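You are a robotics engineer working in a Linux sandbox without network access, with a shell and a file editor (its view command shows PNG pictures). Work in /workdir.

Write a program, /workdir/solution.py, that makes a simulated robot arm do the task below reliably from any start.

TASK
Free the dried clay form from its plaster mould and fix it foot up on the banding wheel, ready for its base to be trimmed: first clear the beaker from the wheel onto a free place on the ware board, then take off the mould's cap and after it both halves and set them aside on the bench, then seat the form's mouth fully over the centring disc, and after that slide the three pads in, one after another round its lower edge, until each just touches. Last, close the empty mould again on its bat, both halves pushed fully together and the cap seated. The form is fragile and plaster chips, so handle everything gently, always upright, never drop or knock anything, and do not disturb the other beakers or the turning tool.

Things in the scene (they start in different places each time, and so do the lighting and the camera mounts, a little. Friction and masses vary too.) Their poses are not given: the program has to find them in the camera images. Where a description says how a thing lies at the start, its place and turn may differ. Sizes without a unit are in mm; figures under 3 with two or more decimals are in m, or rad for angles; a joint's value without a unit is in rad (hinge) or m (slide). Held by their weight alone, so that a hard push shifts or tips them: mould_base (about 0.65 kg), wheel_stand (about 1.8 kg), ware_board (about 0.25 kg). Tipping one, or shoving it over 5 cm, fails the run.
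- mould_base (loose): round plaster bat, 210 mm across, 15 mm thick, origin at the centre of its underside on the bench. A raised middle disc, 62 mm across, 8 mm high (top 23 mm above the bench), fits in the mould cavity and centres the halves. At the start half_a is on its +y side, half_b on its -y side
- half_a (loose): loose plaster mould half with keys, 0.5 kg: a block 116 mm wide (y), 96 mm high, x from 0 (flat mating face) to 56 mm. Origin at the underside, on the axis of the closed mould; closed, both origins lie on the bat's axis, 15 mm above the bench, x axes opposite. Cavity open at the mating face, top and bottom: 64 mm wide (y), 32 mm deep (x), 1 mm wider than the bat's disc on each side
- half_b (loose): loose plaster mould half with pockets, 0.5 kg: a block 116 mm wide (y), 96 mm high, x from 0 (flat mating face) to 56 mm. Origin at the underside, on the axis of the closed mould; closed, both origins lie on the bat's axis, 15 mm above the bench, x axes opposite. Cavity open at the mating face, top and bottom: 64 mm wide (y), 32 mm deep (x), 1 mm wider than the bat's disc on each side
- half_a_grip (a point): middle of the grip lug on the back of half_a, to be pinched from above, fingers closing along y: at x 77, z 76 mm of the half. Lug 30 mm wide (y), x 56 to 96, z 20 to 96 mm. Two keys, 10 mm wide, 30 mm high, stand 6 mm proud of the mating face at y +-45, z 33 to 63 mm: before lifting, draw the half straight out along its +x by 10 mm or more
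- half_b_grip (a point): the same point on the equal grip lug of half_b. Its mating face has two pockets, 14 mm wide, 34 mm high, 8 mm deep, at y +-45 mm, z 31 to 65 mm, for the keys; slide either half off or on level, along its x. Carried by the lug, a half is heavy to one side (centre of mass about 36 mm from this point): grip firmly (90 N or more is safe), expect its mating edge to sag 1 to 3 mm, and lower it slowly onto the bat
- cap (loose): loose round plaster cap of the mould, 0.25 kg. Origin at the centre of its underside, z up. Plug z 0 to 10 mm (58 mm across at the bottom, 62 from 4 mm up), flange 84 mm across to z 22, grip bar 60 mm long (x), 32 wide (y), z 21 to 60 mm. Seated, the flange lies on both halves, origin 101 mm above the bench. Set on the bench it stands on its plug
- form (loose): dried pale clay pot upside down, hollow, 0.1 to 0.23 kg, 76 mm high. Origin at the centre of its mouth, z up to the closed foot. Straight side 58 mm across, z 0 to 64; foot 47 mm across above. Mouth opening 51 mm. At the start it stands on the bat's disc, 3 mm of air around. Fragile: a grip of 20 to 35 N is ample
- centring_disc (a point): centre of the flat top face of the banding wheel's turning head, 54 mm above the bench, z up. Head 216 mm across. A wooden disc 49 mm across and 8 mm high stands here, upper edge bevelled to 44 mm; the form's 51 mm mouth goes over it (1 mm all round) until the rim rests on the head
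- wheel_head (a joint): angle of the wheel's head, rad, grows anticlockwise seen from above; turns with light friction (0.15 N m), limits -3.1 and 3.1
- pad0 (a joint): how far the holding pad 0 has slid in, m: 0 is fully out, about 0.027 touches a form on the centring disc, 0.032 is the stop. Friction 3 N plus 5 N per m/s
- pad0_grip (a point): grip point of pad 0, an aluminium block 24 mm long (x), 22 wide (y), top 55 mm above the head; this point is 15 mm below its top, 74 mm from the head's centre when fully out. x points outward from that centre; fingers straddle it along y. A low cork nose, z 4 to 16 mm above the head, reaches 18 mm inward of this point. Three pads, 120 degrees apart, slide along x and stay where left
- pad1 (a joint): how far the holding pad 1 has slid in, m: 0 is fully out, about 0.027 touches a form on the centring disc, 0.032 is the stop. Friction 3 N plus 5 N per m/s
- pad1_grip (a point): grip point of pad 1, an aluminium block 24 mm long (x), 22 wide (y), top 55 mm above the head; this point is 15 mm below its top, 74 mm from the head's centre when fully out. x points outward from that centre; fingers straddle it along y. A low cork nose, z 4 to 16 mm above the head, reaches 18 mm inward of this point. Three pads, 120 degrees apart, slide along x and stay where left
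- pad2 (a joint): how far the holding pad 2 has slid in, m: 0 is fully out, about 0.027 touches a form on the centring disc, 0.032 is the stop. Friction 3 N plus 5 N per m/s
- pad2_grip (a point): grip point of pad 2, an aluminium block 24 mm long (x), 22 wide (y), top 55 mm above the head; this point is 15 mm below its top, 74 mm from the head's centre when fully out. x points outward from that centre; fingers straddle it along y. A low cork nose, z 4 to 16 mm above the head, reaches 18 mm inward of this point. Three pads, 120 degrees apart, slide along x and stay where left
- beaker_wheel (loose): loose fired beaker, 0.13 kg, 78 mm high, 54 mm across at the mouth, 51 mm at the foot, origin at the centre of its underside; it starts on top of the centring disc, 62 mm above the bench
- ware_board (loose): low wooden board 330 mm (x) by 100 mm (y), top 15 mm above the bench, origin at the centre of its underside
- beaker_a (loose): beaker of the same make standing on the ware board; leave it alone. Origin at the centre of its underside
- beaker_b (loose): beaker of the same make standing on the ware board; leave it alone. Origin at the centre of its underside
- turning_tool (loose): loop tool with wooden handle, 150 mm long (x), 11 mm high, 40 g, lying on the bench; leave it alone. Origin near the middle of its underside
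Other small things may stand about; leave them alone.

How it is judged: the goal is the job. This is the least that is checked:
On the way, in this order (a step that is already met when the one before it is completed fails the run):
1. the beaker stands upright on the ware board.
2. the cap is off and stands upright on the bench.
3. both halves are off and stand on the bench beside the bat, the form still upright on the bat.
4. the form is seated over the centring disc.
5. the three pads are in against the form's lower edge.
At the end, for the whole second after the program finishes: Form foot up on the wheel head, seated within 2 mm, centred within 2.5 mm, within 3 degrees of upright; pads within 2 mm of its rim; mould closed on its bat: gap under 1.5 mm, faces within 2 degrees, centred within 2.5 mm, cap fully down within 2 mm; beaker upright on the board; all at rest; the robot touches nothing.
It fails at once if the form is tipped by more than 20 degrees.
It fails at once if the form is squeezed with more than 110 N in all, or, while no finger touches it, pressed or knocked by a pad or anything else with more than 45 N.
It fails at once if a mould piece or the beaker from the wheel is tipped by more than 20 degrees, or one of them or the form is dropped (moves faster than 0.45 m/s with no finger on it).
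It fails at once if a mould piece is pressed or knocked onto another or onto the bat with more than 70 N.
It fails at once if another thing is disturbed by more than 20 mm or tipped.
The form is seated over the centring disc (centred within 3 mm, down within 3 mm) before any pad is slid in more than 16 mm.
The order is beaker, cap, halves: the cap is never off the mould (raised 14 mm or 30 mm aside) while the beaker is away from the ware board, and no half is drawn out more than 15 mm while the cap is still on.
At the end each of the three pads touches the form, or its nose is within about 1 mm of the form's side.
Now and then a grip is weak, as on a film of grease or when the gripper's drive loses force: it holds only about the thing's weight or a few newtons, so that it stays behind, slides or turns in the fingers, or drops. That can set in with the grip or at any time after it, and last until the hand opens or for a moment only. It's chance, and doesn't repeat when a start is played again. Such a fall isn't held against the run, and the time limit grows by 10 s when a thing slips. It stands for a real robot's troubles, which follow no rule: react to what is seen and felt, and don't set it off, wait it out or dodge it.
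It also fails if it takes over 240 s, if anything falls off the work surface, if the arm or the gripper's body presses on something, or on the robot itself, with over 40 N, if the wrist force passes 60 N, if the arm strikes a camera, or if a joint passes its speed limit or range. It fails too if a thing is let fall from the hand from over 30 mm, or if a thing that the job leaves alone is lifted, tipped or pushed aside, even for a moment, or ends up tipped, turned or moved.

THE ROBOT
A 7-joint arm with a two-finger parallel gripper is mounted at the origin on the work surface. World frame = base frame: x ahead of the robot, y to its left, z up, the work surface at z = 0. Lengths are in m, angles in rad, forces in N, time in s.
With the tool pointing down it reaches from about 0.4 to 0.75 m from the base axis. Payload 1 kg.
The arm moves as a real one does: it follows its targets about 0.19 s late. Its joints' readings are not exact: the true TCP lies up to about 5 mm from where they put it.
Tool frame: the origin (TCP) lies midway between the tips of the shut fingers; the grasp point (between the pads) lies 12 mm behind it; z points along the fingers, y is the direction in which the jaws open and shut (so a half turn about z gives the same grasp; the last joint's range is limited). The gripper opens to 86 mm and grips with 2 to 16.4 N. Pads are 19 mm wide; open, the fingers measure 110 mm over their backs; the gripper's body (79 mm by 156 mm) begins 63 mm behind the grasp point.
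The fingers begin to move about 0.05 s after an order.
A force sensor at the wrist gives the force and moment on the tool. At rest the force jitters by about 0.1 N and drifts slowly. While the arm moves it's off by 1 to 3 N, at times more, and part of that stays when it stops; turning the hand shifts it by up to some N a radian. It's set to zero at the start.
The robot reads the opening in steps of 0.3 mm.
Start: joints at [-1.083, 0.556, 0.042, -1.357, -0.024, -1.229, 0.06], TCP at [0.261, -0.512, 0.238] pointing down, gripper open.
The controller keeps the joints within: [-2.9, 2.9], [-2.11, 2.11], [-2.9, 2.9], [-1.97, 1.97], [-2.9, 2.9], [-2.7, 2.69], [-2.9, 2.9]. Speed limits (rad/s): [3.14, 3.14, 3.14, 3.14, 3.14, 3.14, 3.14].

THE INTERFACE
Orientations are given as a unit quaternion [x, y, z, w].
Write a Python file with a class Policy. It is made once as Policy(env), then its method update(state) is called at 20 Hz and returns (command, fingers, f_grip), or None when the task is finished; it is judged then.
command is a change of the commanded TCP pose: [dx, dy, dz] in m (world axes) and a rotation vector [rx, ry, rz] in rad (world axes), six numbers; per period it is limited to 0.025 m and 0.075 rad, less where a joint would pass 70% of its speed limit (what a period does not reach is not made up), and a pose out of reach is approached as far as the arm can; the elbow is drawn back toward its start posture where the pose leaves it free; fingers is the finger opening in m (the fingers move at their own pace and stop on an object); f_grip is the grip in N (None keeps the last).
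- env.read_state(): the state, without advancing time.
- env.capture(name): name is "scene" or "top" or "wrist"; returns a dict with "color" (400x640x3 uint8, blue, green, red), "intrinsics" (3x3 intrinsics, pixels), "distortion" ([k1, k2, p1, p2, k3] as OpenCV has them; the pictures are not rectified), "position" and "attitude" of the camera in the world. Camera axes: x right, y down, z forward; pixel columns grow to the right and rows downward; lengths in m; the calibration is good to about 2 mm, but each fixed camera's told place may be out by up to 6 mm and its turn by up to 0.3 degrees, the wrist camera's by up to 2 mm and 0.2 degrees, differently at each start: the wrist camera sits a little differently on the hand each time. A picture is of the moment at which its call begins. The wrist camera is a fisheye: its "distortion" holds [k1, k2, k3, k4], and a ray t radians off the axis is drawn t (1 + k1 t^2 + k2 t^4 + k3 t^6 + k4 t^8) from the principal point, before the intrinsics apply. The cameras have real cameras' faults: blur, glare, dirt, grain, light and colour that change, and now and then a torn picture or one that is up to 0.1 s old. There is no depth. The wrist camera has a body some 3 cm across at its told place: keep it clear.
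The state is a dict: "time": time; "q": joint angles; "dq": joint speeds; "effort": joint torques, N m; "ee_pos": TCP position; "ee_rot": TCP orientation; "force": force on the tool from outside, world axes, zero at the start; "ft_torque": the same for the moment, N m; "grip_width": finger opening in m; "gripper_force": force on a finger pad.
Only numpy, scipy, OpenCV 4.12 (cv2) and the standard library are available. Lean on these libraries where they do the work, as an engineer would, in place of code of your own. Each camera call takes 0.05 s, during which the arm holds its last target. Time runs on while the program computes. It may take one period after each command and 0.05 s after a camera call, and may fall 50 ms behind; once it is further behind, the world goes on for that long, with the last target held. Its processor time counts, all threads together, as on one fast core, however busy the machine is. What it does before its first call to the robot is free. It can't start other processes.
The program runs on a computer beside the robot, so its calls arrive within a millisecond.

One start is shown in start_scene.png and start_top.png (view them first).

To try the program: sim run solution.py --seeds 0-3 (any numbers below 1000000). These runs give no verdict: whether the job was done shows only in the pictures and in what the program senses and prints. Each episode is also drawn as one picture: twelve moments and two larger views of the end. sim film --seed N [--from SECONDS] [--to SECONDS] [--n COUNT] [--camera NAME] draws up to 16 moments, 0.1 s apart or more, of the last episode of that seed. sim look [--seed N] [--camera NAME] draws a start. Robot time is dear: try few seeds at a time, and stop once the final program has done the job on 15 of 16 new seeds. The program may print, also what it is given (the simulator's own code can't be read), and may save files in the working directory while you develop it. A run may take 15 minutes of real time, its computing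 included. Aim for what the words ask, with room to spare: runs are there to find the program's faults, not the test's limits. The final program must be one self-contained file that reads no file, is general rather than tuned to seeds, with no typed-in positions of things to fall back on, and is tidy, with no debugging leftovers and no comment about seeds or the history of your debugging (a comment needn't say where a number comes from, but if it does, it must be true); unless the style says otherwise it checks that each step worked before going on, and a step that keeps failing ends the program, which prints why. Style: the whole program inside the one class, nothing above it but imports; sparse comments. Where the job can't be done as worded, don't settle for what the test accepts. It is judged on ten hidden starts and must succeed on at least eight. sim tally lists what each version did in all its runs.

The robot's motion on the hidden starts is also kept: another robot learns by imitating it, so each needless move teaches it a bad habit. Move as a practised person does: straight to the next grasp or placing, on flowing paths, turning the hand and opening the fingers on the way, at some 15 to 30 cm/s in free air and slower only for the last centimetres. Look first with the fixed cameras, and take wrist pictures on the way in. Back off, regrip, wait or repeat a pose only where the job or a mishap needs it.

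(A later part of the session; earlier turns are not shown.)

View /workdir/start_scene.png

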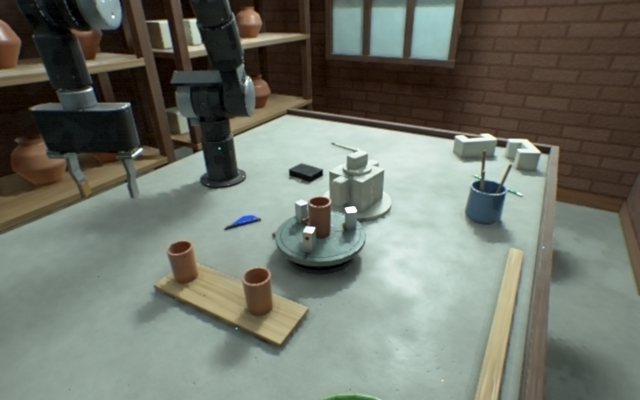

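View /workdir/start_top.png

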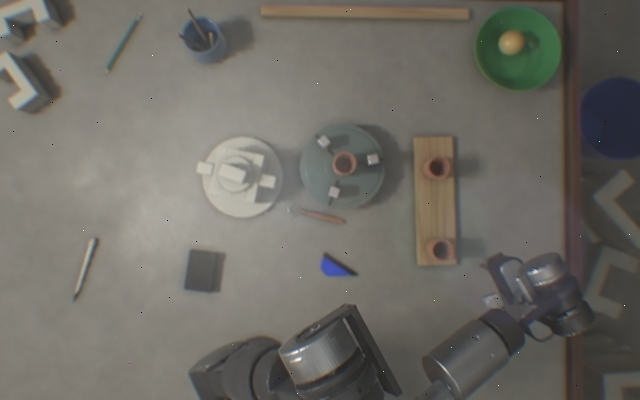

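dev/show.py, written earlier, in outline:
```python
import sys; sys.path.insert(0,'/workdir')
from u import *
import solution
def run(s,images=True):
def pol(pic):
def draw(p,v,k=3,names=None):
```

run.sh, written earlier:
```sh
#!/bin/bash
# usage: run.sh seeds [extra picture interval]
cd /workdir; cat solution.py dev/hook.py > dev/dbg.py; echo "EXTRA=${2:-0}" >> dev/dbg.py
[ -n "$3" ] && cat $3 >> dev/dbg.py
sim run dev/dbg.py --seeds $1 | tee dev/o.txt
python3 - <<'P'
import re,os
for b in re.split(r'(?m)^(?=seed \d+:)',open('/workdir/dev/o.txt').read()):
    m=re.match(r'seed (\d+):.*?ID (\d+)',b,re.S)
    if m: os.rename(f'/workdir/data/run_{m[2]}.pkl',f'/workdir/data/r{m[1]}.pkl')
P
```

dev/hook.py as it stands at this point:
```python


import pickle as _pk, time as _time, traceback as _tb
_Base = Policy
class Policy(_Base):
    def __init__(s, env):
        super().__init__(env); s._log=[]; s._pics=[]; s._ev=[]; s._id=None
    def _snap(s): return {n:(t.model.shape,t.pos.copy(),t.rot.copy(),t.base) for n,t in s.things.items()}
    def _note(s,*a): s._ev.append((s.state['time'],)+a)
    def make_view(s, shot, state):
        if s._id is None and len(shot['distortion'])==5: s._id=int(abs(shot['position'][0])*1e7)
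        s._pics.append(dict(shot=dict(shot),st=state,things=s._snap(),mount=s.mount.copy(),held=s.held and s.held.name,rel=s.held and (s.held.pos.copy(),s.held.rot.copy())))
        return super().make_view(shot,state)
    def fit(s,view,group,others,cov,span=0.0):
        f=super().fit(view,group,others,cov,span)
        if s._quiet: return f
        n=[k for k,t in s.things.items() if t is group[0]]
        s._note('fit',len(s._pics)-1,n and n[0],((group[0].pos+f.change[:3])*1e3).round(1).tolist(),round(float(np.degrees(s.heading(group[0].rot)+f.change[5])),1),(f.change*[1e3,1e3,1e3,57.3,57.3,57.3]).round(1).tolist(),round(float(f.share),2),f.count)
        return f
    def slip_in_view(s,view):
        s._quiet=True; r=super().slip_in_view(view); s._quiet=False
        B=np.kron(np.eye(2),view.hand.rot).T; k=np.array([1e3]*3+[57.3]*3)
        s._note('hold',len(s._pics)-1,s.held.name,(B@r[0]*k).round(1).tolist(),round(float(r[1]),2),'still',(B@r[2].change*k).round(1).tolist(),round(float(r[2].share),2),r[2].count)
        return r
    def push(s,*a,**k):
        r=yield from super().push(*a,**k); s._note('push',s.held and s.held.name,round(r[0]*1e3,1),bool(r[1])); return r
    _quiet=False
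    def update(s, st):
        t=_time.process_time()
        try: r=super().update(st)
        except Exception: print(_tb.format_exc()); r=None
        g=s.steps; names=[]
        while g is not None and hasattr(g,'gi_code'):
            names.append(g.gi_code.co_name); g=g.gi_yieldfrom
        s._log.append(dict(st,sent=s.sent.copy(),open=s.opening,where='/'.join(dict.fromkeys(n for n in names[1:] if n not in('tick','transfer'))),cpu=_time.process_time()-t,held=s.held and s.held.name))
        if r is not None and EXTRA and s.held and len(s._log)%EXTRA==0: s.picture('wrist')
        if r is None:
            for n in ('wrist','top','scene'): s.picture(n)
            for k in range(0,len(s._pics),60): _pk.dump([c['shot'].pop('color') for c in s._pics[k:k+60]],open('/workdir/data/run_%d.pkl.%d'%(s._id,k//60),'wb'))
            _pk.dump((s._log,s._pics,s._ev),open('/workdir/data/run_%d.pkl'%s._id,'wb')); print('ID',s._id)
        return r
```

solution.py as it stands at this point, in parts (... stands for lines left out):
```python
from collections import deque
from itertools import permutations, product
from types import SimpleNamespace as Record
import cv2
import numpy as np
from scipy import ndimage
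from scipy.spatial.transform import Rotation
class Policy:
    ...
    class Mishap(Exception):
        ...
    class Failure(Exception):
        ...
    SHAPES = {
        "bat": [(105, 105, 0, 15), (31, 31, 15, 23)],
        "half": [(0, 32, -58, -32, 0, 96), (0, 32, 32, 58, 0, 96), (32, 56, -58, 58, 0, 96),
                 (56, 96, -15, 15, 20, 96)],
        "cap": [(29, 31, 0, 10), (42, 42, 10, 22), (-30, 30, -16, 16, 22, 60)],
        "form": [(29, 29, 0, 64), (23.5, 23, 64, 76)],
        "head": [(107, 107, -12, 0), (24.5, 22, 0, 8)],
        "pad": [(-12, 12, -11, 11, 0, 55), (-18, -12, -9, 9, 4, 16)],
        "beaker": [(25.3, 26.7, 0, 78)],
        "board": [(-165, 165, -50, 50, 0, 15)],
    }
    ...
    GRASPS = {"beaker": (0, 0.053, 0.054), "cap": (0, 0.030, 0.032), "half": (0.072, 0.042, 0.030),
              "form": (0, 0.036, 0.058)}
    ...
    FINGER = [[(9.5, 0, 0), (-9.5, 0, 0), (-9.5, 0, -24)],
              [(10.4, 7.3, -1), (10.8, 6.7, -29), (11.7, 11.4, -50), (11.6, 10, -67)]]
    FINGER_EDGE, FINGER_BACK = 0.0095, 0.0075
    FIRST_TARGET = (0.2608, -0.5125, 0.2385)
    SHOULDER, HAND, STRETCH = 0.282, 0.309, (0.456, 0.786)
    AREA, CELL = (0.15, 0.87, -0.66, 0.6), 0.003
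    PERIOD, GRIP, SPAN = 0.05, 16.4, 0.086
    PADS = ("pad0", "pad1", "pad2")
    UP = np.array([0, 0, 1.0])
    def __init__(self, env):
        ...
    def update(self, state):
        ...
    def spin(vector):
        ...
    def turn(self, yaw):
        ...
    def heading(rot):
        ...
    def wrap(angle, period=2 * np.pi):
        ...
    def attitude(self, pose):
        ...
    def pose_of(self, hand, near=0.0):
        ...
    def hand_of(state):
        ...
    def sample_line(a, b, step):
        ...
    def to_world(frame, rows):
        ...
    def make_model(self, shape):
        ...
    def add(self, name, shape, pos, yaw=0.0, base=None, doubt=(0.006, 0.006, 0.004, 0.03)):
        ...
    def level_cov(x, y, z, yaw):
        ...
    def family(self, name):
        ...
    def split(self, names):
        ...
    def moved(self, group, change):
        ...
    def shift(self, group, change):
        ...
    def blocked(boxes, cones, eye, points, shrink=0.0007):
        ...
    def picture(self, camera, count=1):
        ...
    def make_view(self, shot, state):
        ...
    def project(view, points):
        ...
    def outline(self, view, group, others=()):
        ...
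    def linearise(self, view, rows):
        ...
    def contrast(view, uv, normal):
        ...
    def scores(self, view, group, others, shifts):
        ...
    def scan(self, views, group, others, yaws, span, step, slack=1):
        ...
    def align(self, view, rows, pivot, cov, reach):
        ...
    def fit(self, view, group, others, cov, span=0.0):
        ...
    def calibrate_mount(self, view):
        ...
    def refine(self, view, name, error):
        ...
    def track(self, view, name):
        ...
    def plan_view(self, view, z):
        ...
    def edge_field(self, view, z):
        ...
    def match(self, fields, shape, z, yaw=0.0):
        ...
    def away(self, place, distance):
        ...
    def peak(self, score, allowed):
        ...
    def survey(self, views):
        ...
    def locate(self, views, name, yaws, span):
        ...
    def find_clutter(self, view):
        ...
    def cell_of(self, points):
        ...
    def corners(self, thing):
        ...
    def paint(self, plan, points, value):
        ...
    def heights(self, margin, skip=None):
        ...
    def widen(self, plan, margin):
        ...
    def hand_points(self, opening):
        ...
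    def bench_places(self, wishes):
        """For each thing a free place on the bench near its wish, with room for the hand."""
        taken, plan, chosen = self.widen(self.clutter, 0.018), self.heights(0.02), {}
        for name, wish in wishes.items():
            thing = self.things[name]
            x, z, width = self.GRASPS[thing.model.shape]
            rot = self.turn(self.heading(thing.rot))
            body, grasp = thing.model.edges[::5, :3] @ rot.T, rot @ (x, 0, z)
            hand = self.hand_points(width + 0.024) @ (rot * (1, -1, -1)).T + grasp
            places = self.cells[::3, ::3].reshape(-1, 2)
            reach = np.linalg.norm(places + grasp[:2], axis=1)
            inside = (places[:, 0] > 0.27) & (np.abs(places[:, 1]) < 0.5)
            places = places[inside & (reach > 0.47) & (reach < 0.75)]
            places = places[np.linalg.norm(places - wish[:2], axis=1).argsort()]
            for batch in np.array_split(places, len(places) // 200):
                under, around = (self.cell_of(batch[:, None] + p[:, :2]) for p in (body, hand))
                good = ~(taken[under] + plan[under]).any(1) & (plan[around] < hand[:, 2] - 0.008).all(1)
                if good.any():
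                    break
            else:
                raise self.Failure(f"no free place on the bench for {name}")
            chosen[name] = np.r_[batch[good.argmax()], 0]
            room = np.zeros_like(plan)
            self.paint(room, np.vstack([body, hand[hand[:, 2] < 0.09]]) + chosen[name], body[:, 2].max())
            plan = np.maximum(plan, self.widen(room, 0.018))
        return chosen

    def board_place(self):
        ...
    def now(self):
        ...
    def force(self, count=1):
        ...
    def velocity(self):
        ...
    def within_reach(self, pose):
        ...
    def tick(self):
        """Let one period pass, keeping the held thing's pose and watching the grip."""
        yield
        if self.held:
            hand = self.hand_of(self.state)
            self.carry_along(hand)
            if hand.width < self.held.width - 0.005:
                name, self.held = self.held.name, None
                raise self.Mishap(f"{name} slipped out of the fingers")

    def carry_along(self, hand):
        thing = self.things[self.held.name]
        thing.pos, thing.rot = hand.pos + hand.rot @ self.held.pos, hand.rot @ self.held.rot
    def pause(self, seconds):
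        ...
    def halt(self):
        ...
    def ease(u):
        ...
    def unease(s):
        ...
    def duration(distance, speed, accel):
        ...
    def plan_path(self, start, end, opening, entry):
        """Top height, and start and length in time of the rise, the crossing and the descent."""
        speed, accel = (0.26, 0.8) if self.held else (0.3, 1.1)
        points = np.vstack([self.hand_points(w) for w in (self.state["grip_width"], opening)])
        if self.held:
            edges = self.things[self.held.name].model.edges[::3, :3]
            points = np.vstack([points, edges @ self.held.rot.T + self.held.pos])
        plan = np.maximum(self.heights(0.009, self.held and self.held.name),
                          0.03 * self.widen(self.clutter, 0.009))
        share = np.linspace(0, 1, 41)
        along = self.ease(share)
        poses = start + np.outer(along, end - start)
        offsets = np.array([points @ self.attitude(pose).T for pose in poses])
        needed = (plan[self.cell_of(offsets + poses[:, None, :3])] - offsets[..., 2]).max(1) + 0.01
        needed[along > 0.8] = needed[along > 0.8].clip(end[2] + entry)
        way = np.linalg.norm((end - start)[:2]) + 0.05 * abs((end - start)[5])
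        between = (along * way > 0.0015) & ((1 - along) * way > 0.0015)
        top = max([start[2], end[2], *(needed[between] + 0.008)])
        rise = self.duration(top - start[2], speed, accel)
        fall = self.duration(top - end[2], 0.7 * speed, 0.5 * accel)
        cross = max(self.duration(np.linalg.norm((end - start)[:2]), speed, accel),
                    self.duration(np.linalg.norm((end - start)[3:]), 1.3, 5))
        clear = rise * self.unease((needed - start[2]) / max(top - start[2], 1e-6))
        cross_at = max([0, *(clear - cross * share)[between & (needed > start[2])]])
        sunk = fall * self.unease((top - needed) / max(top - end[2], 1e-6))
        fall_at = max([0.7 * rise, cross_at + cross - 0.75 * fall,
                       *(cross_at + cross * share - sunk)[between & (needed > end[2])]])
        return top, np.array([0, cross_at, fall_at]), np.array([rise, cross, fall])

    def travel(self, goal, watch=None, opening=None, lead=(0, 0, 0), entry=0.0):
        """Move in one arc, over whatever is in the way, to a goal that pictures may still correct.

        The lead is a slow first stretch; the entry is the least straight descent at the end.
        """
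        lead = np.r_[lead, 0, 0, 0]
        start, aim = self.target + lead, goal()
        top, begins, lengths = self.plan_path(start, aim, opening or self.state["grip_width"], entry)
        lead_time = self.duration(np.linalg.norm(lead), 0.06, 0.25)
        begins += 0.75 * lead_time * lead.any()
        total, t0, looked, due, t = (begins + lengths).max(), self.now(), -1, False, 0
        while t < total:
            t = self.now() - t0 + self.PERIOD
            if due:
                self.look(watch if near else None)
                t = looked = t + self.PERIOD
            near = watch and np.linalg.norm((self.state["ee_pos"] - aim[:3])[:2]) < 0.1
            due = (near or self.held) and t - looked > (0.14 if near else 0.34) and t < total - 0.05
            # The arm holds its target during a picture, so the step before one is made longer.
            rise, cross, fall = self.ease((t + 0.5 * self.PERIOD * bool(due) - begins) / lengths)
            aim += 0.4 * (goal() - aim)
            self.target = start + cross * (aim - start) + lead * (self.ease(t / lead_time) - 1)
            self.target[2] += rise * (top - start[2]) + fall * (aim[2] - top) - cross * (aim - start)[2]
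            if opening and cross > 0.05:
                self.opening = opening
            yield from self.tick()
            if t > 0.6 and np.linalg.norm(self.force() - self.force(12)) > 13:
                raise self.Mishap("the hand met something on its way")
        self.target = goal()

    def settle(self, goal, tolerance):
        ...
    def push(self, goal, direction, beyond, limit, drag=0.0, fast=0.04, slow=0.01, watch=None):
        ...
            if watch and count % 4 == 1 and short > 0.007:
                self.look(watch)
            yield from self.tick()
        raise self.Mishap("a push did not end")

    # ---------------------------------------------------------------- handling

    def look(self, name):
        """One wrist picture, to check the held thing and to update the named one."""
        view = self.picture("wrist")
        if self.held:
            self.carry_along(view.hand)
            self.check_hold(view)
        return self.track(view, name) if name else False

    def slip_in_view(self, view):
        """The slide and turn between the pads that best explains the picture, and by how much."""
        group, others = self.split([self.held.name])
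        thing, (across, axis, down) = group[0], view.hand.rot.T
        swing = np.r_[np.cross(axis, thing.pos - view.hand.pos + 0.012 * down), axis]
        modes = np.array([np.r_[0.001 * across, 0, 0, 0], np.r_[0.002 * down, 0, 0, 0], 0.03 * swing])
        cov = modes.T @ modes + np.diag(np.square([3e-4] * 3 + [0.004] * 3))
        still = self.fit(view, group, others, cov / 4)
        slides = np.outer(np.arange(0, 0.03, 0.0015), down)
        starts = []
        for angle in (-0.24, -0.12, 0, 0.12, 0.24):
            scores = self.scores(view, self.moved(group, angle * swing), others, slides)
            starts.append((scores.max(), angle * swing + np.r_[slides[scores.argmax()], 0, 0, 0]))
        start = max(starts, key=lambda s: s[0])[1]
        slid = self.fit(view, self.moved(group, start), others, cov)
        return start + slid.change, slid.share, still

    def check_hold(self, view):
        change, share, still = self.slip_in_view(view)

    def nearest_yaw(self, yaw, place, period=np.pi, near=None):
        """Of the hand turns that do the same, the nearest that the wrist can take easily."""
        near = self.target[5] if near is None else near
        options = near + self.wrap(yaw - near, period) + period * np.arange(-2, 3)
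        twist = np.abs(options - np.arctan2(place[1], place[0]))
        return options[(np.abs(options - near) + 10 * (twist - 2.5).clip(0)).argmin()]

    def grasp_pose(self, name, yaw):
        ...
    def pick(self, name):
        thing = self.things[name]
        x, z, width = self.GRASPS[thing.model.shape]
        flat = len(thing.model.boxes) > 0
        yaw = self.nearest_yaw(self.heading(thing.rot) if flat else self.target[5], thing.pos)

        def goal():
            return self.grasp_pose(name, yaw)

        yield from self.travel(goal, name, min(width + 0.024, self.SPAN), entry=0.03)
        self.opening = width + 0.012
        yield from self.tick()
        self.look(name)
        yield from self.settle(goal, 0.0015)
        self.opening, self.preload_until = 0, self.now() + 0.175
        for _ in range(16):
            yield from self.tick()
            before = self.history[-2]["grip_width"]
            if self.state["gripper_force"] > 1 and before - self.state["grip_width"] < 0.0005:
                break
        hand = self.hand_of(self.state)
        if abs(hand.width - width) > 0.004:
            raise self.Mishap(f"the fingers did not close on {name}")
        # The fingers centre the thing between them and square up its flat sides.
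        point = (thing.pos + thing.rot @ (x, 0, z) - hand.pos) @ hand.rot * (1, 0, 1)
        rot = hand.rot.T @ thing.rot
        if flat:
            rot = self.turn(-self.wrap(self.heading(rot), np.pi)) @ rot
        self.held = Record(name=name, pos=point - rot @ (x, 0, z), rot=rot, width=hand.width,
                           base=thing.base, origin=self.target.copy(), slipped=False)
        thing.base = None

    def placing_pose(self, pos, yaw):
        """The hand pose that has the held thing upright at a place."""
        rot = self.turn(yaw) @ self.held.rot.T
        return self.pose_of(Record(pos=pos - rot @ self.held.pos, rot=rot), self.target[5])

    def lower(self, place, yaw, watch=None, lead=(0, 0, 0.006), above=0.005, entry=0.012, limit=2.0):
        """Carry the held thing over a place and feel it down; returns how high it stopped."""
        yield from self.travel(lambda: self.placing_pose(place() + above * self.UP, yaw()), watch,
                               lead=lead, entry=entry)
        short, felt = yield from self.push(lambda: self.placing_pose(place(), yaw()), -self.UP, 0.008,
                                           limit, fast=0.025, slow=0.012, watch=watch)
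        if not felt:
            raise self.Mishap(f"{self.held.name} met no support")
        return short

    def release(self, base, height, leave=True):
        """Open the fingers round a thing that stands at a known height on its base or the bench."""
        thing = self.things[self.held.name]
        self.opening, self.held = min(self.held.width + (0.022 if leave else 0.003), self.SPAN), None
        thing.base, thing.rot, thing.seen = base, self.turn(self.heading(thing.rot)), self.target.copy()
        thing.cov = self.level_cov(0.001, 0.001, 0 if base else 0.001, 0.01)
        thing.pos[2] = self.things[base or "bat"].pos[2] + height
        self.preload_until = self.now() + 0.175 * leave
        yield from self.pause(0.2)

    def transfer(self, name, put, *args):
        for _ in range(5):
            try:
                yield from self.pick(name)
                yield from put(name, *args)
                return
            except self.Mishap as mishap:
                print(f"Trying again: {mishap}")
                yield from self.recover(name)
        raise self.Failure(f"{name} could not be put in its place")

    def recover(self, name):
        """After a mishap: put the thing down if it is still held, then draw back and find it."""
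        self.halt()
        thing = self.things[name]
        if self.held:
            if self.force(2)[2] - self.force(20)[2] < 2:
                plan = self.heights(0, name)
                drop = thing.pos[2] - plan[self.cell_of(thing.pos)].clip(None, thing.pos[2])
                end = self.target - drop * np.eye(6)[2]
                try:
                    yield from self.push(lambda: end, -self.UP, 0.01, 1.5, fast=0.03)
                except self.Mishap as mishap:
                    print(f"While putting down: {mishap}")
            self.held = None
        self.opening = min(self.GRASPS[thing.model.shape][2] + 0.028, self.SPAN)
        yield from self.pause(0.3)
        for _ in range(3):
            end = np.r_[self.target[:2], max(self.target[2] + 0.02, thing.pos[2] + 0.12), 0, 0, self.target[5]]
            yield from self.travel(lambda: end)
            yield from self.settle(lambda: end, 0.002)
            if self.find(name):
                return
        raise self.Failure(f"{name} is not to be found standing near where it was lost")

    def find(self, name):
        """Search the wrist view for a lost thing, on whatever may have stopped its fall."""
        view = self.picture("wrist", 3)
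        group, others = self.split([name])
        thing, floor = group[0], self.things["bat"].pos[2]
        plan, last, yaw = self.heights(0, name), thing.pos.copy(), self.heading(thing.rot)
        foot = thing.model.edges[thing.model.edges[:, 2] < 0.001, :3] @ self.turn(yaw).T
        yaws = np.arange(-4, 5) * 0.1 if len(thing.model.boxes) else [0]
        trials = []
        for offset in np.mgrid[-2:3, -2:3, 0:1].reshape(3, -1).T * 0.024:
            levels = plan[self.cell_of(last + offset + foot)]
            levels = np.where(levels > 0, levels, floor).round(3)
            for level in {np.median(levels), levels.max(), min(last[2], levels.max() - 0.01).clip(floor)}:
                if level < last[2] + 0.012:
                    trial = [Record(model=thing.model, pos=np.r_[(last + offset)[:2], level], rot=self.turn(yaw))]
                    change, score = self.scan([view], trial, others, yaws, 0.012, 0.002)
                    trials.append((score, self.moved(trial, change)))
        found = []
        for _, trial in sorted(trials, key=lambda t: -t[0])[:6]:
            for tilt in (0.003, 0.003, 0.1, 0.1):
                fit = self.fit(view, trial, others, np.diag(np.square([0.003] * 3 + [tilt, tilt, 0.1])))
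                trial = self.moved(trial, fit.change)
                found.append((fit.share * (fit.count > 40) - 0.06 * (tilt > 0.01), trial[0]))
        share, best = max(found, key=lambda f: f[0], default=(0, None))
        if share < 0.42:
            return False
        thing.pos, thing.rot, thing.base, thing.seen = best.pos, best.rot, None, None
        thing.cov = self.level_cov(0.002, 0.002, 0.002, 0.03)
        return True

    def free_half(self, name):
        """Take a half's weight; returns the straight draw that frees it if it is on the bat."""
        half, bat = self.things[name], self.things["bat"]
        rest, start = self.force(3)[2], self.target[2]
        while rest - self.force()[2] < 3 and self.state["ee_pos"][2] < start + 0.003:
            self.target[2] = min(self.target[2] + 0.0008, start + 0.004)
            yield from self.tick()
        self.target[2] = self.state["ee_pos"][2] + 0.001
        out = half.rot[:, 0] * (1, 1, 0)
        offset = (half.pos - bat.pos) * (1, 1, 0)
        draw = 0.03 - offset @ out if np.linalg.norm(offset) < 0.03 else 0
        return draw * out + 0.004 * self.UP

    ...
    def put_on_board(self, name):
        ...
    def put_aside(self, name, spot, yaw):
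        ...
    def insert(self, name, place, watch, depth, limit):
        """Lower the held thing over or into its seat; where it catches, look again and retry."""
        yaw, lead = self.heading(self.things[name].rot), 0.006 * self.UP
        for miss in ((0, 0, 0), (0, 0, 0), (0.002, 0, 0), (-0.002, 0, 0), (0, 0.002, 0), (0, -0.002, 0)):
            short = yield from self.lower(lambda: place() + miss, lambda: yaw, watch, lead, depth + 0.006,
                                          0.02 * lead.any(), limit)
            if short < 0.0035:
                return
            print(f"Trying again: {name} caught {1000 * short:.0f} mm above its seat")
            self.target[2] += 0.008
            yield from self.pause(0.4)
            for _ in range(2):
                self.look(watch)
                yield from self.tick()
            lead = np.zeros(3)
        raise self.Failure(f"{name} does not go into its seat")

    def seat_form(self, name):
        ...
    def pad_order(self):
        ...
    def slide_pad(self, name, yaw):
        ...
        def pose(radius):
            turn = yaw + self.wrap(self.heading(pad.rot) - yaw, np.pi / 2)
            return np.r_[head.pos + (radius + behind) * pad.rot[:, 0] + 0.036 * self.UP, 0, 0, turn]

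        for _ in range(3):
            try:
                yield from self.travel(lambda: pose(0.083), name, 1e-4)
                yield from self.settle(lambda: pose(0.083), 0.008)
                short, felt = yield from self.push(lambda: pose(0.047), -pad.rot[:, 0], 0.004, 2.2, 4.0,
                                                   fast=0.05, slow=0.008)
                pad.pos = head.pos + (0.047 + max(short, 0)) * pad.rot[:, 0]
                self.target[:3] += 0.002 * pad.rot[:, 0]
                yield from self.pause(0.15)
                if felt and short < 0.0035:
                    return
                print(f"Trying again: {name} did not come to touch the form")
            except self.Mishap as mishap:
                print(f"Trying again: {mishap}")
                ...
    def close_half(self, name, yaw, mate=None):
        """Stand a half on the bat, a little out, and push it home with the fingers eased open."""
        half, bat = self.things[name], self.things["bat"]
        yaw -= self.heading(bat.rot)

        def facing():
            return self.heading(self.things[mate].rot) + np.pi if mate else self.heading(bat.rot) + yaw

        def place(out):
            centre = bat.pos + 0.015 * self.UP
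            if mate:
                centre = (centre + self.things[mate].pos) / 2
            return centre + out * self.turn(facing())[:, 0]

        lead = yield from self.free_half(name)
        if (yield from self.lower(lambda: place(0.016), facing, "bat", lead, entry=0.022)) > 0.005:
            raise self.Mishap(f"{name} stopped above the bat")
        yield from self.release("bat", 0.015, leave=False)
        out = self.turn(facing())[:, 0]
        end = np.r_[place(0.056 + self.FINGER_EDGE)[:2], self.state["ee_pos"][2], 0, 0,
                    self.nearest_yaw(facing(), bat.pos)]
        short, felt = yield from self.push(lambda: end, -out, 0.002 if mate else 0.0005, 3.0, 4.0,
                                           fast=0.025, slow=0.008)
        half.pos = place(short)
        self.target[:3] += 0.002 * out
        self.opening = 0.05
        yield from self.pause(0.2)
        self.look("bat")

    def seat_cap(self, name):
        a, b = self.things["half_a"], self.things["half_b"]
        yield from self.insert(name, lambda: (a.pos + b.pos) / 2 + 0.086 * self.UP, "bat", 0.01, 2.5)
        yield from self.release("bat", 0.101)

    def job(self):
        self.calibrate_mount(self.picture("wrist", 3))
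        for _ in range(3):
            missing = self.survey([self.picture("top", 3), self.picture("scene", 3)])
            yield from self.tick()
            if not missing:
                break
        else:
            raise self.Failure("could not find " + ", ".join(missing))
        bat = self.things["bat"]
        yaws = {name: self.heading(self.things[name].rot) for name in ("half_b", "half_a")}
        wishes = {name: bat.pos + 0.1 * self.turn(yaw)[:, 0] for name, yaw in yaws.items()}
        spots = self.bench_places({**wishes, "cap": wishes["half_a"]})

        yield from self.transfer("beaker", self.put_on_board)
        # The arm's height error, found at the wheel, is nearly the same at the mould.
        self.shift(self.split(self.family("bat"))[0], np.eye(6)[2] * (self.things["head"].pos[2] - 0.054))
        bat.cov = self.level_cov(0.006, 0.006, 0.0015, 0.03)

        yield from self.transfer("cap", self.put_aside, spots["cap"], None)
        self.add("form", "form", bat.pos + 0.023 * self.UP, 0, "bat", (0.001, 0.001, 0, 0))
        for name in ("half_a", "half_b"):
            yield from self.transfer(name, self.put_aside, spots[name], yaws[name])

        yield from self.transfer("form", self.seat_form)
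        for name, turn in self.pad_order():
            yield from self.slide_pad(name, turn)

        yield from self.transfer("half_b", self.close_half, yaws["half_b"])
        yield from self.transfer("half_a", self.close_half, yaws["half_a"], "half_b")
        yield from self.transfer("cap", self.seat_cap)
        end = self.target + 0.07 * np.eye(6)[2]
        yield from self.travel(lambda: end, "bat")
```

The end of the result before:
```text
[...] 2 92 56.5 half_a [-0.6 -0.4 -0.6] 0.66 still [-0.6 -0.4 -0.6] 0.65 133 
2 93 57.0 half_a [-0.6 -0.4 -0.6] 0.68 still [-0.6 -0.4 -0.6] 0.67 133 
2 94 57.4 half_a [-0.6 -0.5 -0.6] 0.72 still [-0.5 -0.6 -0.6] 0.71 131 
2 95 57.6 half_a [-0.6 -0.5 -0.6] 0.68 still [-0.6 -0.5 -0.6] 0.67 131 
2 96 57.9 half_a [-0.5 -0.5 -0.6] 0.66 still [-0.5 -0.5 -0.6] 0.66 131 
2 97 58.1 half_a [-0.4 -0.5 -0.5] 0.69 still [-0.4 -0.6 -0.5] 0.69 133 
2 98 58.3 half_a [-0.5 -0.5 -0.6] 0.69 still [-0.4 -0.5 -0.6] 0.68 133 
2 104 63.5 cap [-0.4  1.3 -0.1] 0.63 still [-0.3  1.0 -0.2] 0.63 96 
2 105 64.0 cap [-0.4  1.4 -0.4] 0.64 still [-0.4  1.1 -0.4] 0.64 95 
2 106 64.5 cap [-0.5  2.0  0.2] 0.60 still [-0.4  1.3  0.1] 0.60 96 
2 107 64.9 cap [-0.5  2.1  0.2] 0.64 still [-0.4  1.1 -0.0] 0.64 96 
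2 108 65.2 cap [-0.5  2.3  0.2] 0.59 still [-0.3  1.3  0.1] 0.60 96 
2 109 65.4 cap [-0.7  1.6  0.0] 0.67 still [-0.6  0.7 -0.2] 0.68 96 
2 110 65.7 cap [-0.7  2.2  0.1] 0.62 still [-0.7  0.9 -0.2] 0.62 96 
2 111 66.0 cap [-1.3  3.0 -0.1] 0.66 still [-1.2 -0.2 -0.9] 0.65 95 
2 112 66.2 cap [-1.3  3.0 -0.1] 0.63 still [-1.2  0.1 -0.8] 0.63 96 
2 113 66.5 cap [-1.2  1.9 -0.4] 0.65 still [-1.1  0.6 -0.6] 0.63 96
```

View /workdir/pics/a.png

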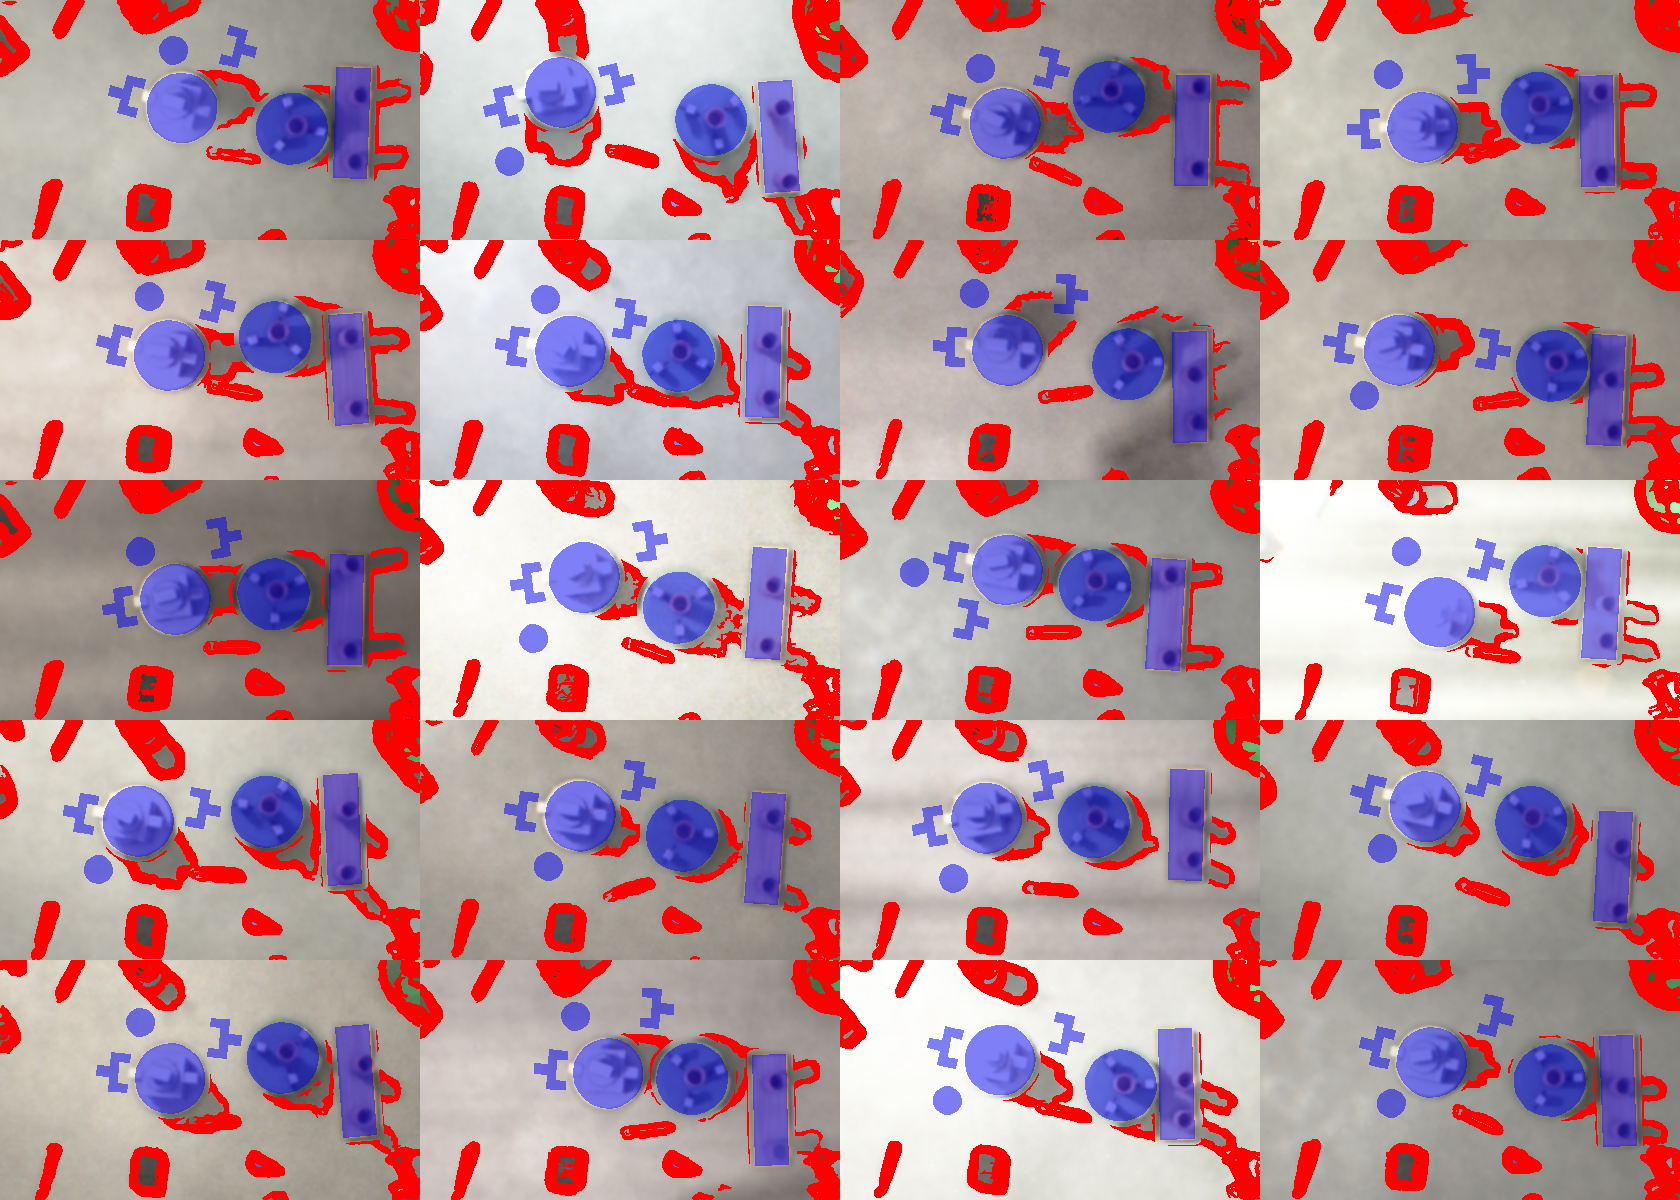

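```bash
cd /workdir; python3 - <<'E'
s=open('solution.py').read()
def rep(a,b):
    global s
    assert s.count(a)==1,(a,s.count(a)); s=s.replace(a,b)
def between(a,b,new):
    global s
    i=s.index(a);j=s.index(b,i); s=s[:i]+new+s[j:]
rep('''        taken, plan, chosen = self.widen(self.clutter, 0.018), self.heights(0.02), {}
''','''        taken, plan, chosen = self.widen(self.clutter, 0.018), self.heights(0.02), {}
        # Edges too far off to be shadows of the known things may belong to something tall.
        distance = ndimage.distance_transform_edt(plan == 0) * self.CELL
        plan = np.maximum(plan, 0.3 * self.widen(self.clutter * (distance > 0.085), 0.024))
''')
rep('''        needed[along > 0.8] = needed[along > 0.8].clip(end[2] + entry)
''','''        needed[along > 0.8] = needed[along > 0.8].clip(end[2] + entry)
        if self.held and self.things[self.held.name].model.shape != "half":
            # Rise far enough to see that the thing comes along before moving it sideways.
            needed[along < 0.2] = needed[along < 0.2].clip(self.held.origin[2] + 0.026)
''')
rep('''            due = (near or self.held) and t - looked > (0.14 if near else 0.34) and t < total - 0.05
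''','''            often = near or (self.held and self.just_lifted())
            due = (near or self.held) and t - looked > (0.09 if often else 0.29) and t < total - 0.05
''')
rep('''            if opening and cross > 0.05:''','''            if self.held:
                self.target[2] += (self.held.sunk - sunk) * (1 - fall)
            if opening and cross > 0.05:''')
rep('''        while t < total:
            t = self.now()''','''        sunk, near = self.held and self.held.sunk, False
        while t < total:
            t = self.now()''')
rep('''        still = self.fit(view, group, others, cov / 4)
''','''        still = self.align(view, self.outline(view, group, others), thing.pos, cov / 400, 2.0)[2]
''')
between("    def check_hold(self, view):","    def nearest_yaw",'''    def just_lifted(self):
        return np.linalg.norm(self.state["ee_pos"] - self.held.origin[:3]) < 0.035 and not self.held.carried

    def check_hold(self, view, least=0.005):
        """Follow the held thing if it has slid or turned in the fingers by more than the least."""
        held, thing = self.held, self.things[self.held.name]
        change, share, still = self.slip_in_view(view)
        slid = self.moved([thing], change)[0]
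        before, after = (self.to_world(t, thing.model.edges)[:, :3] for t in (thing, slid))
        if np.linalg.norm(after - before, axis=1).max() < least or share < max(0.45, still + 0.15):
            held.doubts = 0
            return
        held.doubts += 1
        if held.doubts > 1 or share > still + 0.3:
            held.pos, held.rot = (slid.pos - view.hand.pos) @ view.hand.rot, view.hand.rot.T @ slid.rot
            held.sunk += max(before[:, 2].min() - after[:, 2].min(), 0)
            held.slipped = True
            if self.just_lifted():
                raise self.Mishap(f"{held.name} did not come along")
            print(f"{held.name} moved in the fingers")

''')
rep('''                           base=thing.base, origin=self.target.copy(), slipped=False)''','''                           origin=self.target.copy(), doubts=0, sunk=0.0,
                           carried=False, slipped=False, resting=False)''')
rep('''            if hand.width < self.held.width - 0.005:
                name, self.held = self.held.name, None
                raise self.Mishap(f"{name} slipped out of the fingers")
''','''            if hand.width < self.held.width - 0.005:
                name, self.held = self.held.name, None
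                raise self.Mishap(f"{name} slipped out of the fingers")
            self.held.carried = not self.just_lifted()
            if not self.held.carried and self.state["gripper_force"] < 0.4 * self.GRIP:
                raise self.Mishap(f"the grip on {self.held.name} is weak")
''')
rep('''            if self.state["gripper_force"] > 1 and before - self.state["grip_width"] < 0.0005:''','''            if self.state["gripper_force"] > 0.6 * self.GRIP and before - self.state["grip_width"] < 0.0005:''')
rep("for _ in range(16):","for _ in range(10):")
rep('''        if not felt:
            raise self.Mishap(f"{self.held.name} met no support")
''','''        self.held.resting = True
        if not felt:
            raise self.Mishap(f"{self.held.name} was not felt to touch down")
''')
rep('''        short, felt = yield from self.push(lambda: self.placing_pose(place(), yaw()), -self.UP, 0.008,''','''        self.held.carried = True
        short, felt = yield from self.push(lambda: self.placing_pose(place(), yaw()), -self.UP, 0.007,''')
rep('''                yield from self.pick(name)
                yield from put''','''                if not self.held:
                    yield from self.pick(name)
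                yield from put''')
rep('''        for _ in range(5):
            try:
                if not''','''        for attempt in range(5):
            try:
                if attempt:
                    yield from self.recover(name)
                if not''')
rep('''                print(f"Trying again: {mishap}")
                yield from self.recover(name)
''','''                print(f"Trying again: {mishap}")
''')
between("    def recover(self, name):","    def find(self",'''    def glide(self, end):
        start = self.target.copy()
        count = round(self.duration(np.linalg.norm((end - start)[:3]), 0.1, 0.5) / self.PERIOD)
        for k in range(count):
            self.target = start + self.ease((k + 1) / count) * (end - start)
            yield

    def recover(self, name):
        """After a mishap: let go of the thing where it is supported, then draw back and find it."""
        self.halt()
        thing, held = self.things[name], self.held
        if held and held.carried and not held.resting:
            yield from self.glide(self.target + 0.015 * np.eye(6)[2])
            return
        self.held = None
        if held and not held.carried:
            yield from self.glide(np.r_[held.origin[:2], min(self.target[2], held.origin[2] + 0.008), held.origin[3:]])
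            yield from self.push(lambda: held.origin, -self.UP, 0, 5.0, fast=0.025)
            thing.pos, thing.rot = held.was
        self.opening = min(self.GRASPS[thing.model.shape][2] + 0.028, self.SPAN)
        yield from self.pause(0.3)
        for _ in range(3):
            end = np.r_[self.target[:2], max(self.target[2] + 0.01, thing.pos[2] + 0.11), 0, 0, self.target[5]]
            yield from self.travel(lambda: end)
            yield from self.settle(lambda: end, 0.002)
            if self.find(name):
                return
        raise self.Failure(f"{name} is not to be found standing near where it was lost")

''')
rep("origin=self.target.copy(), doubts=0","origin=self.target.copy(), was=(thing.pos, thing.rot), doubts=0")
rep('''        draw = 0.03 - offset @ out if np.linalg.norm(offset) < 0.03 else 0
        return draw * out + 0.004 * self.UP''','''        if np.linalg.norm(offset) < 0.025:
            return (0.03 - offset @ out) * out + 0.004 * self.UP
        return 0.01 * self.UP''')
rep('''        half, bat = self.things[name], self.things["bat"]
        rest, start''','''        half, bat = self.things[name], self.things["bat"]
        if self.held.carried:
            return np.zeros(3)
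        rest, start''')
rep("lead=(0, 0, 0.006), above","lead=(0, 0, 0.008), above")
rep('''        yaw, lead = self.heading(self.things[name].rot), 0.006 * self.UP
''','''        yaw, lead = self.heading(self.things[name].rot), 0.008 * self.UP
''')
between('''            if short < 0.0035:
                return
            print(f"Trying again: {name} caught''','''        raise self.Failure(f"{name} does not go''','''            if short > 0.0035:
                # It may be down all the same, having slid in the fingers.
                for _ in range(2):
                    self.look(watch, 0.002)
                    yield from self.tick()
                short = self.things[name].pos[2] - place()[2]
            if short < 0.0035:
                return
            print(f"Trying again: {name} caught {1000 * short:.0f} mm above its seat")
            self.held.resting, lead = False, np.zeros(3)
            yield from self.glide(self.target + 0.008 * np.eye(6)[2])
''')
rep('''    def look(self, name):''','''    def look(self, name, least_slip=0.005):''')
rep("self.check_hold(view)\n","self.check_hold(view, least_slip)\n")
rep("def check_hold(self, view, least=0.005):","def check_hold(self, view, least):")
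rep('''        if (yield from self.lower(lambda: place(0.016), facing, "bat", lead, entry=0.022)) > 0.005:
            raise self.Mishap(f"{name} stopped above the bat")
''','''        short = yield from self.lower(lambda: place(0.032 if self.held.slipped else 0.016), facing,
                                      "bat", lead, entry=0.022)
        if short > 0.005 or self.held.slipped:
            raise self.Mishap(f"{name} needs a fresh grip")
''')
rep('''        yield from self.pause(0.2)
        self.look("bat")
''','''        yield from self.pause(0.2)

    def mould_fault(self):
        """Measure both halves against the bat; says what is wrong with their fit, if anything."""
        view = self.picture("wrist")
        bat, found = self.things["bat"], []
        for name in ("half_a", "half_b"):
            group, others = self.split([name])
            fit = self.fit(view, group, others, self.level_cov(0.003, 0.003, 0, 0.03), 0.009)
            found.append(self.moved(group, fit.change)[0] if fit.share > 0.35 else group[0])
        a, b = found
        gap = (a.pos - b.pos) @ a.rot[:, 0]
        aside = np.linalg.norm(((a.pos + b.pos) / 2 - bat.pos)[:2])
        skew = abs(self.wrap(self.heading(a.rot) - self.heading(b.rot) - np.pi))
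        self._note('mould',round(gap*1e3,1),round(aside*1e3,1),round(np.degrees(skew),1),round((a.pos - b.pos) @ a.rot[:, 1]*1e3,1))
''')
rep('''"half_b")
        yield from self.transfer("cap", self.seat_cap)''','''"half_b")
        self.mould_fault()
        yield from self.transfer("cap", self.seat_cap)''')
rep('''        yield from self.travel(lambda: end, "bat")
''','''        yield from self.travel(lambda: end, "bat")
        self.mould_fault()
''')
open('solution.py','w').write(s)
h=open('dev/hook.py').read()
h=h.replace("(B@r[2].change*k).round(1).tolist(),round(float(r[2].share),2),r[2].count)","round(float(r[2]),2))")
h=h.replace("    _quiet=False","""    def slide_pad(s,name,yaw):
        yield from super().slide_pad(name,yaw); s._note('pad',name,'edge' if abs(np.cos(yaw-s.heading(s.things[name].rot)))>.7 else 'back')
    _quiet=False""")
open('dev/hook.py','w').write(h)
E
cat > dev/summ.py <<'E'
from show import *
for s in sys.argv[1:]:
    log,pics,ev=run(int(s),False)
    print('seed',s,'t=%.0f'%log[-1]['time'],' '.join((f"{e[2] or 'p'}:{e[3]}{'' if e[4] else '(nf)'}" if e[1]=='push' else e[3] if e[1]=='pad' else 'M'+str([float(x) for x in e[2:]])) for e in ev if e[1] in('push','mould','pad')))
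    sus=[e for e in ev if e[1]=='hold' and e[5]>e[7]+.1 and (abs(e[4][2])>3.5 or abs(e[4][4])>2.5 or abs(e[4][0])>3.5)]
    for e in sus: print('   hold %.2f'%e[0],e[2:4],[e[4][k] for k in(0,2,4)],e[5],e[7])
    low=[(round(e[0],1),e[3],e[5]) for e in ev if e[1]=='hold' and e[5]<.45]
    if low: print('   low',low)
E
dev/run.sh 3-6 | grep -v -E "drawn|ID"; cd dev; python3 summ.py 3 4 5 6
```

```text
seed 3: ran (64.61 s, 1.06 s of it while the program computed)
  peaks (forces smoothed over 0.04 s; joint_speed as a share of its limit): {'wrist_N': 7.82, 'joint_speed': 0.41}
  printed:
seed 4: ran (65.32 s, 0.77 s of it while the program computed)
  peaks (forces smoothed over 0.04 s; joint_speed as a share of its limit): {'wrist_N': 7.28, 'joint_speed': 0.35}
  printed:
seed 5: stopped at 17.07 s: the force at the wrist passed 60 N (17.07 s, 2.27 s of it while the program computed)
  peaks (forces smoothed over 0.04 s; joint_speed as a share of its limit): {'wrist_N': 65.16, 'joint_speed': 0.33}
  printed:
    Trying again: cap did not come along
seed 6: ran (66.17 s, 0.67 s of it while the program computed)
  peaks (forces smoothed over 0.04 s; joint_speed as a share of its limit): {'wrist_N': 7.2, 'joint_speed': 0.35}
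  printed:
4 run
seed 3 t=63 beaker:-0.6 cap:0.4 half_a:0.4 half_b:0.3 form:-1.1 p:0.4 back p:1.5 edge p:2.0 back half_b:0.2 p:-1.1(nf) half_a:0.3 p:-1.0 M[1.5, 0.9, 0.1, 0.6] cap:-1.2 M[0.1, 0.9, 0.0, -1.9]
   hold 11.86 (27, 'cap') [-1.6, 3.9, -1.0] 0.69 0.55
   hold 12.46 (29, 'cap') [-1.7, 3.7, -1.2] 0.67 0.51
   hold 12.86 (30, 'cap') [0.3, 5.0, 0.7] 0.64 0.5
   hold 60.81 (134, 'cap') [-4.7, 1.3, -6.8] 0.68 0.51
seed 4 t=64 beaker:0.2 cap:-0.1 half_a:0.5 half_b:0.4 form:-0.8 p:0.9 back p:1.2 edge p:0.3 edge half_b:-0.2 p:-0.2 half_a:0.6 p:-1.0 M[2.0, 1.4, 0.0, -1.9] cap:-0.6 M[0.2, 1.4, 0.0, -1.4]
   hold 6.40 (17, 'beaker') [-1.0, 7.3, 1.1] 0.68 0.57
   hold 6.55 (18, 'beaker') [-0.9, 7.2, 1.2] 0.67 0.54
   hold 11.15 (24, 'cap') [-1.6, 3.6, -1.4] 0.71 0.49
   hold 11.35 (25, 'cap') [-1.7, 3.7, -1.4] 0.71 0.49
   hold 11.55 (26, 'cap') [-2.1, 3.8, -1.7] 0.7 0.48
   hold 11.75 (27, 'cap') [-0.6, 6.3, 0.1] 0.61 0.47
   hold 11.95 (28, 'cap') [-1.8, 6.6, -0.8] 0.62 0.48
   hold 12.35 (29, 'cap') [-2.7, 4.2, -2.1] 0.69 0.5
   hold 13.15 (31, 'cap') [0.1, 3.7, 1.5] 0.62 0.45
   hold 22.85 (54, 'half_b') [0.3, 4.7, 0.8] 0.62 0.51
   hold 28.85 (68, 'form') [0.4, 3.6, 0.1] 0.58 0.47
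   hold 44.90 (96, 'half_b') [1.5, 3.6, 1.1] 0.62 0.49
   hold 47.00 (105, 'half_b') [1.8, 3.6, 1.2] 0.68 0.49
   hold 61.55 (135, 'cap') [-3.0, -0.3, -2.9] 0.65 0.54
   hold 61.70 (136, 'cap') [-3.3, 0.4, -3.1] 0.65 0.51
   hold 61.95 (137, 'cap') [-1.2, 5.8, 0.1] 0.65 0.53
Traceback (most recent call last):
  File "/workdir/dev/summ.py", line 3, in <module>
    log,pics,ev=run(int(s),False)
                ~~~^^^^^^^^^^^^^^
  File "/workdir/dev/show.py", line 6, in run
    log,pics,ev=pickle.load(open(f'/workdir/data/r{s}.pkl','rb'))
                            ~~~~^^^^^^^^^^^^^^^^^^^^^^^^^^^^^^^^
FileNotFoundError: [Errno 2] No such file or directory: '/workdir/data/r5.pkl'
```

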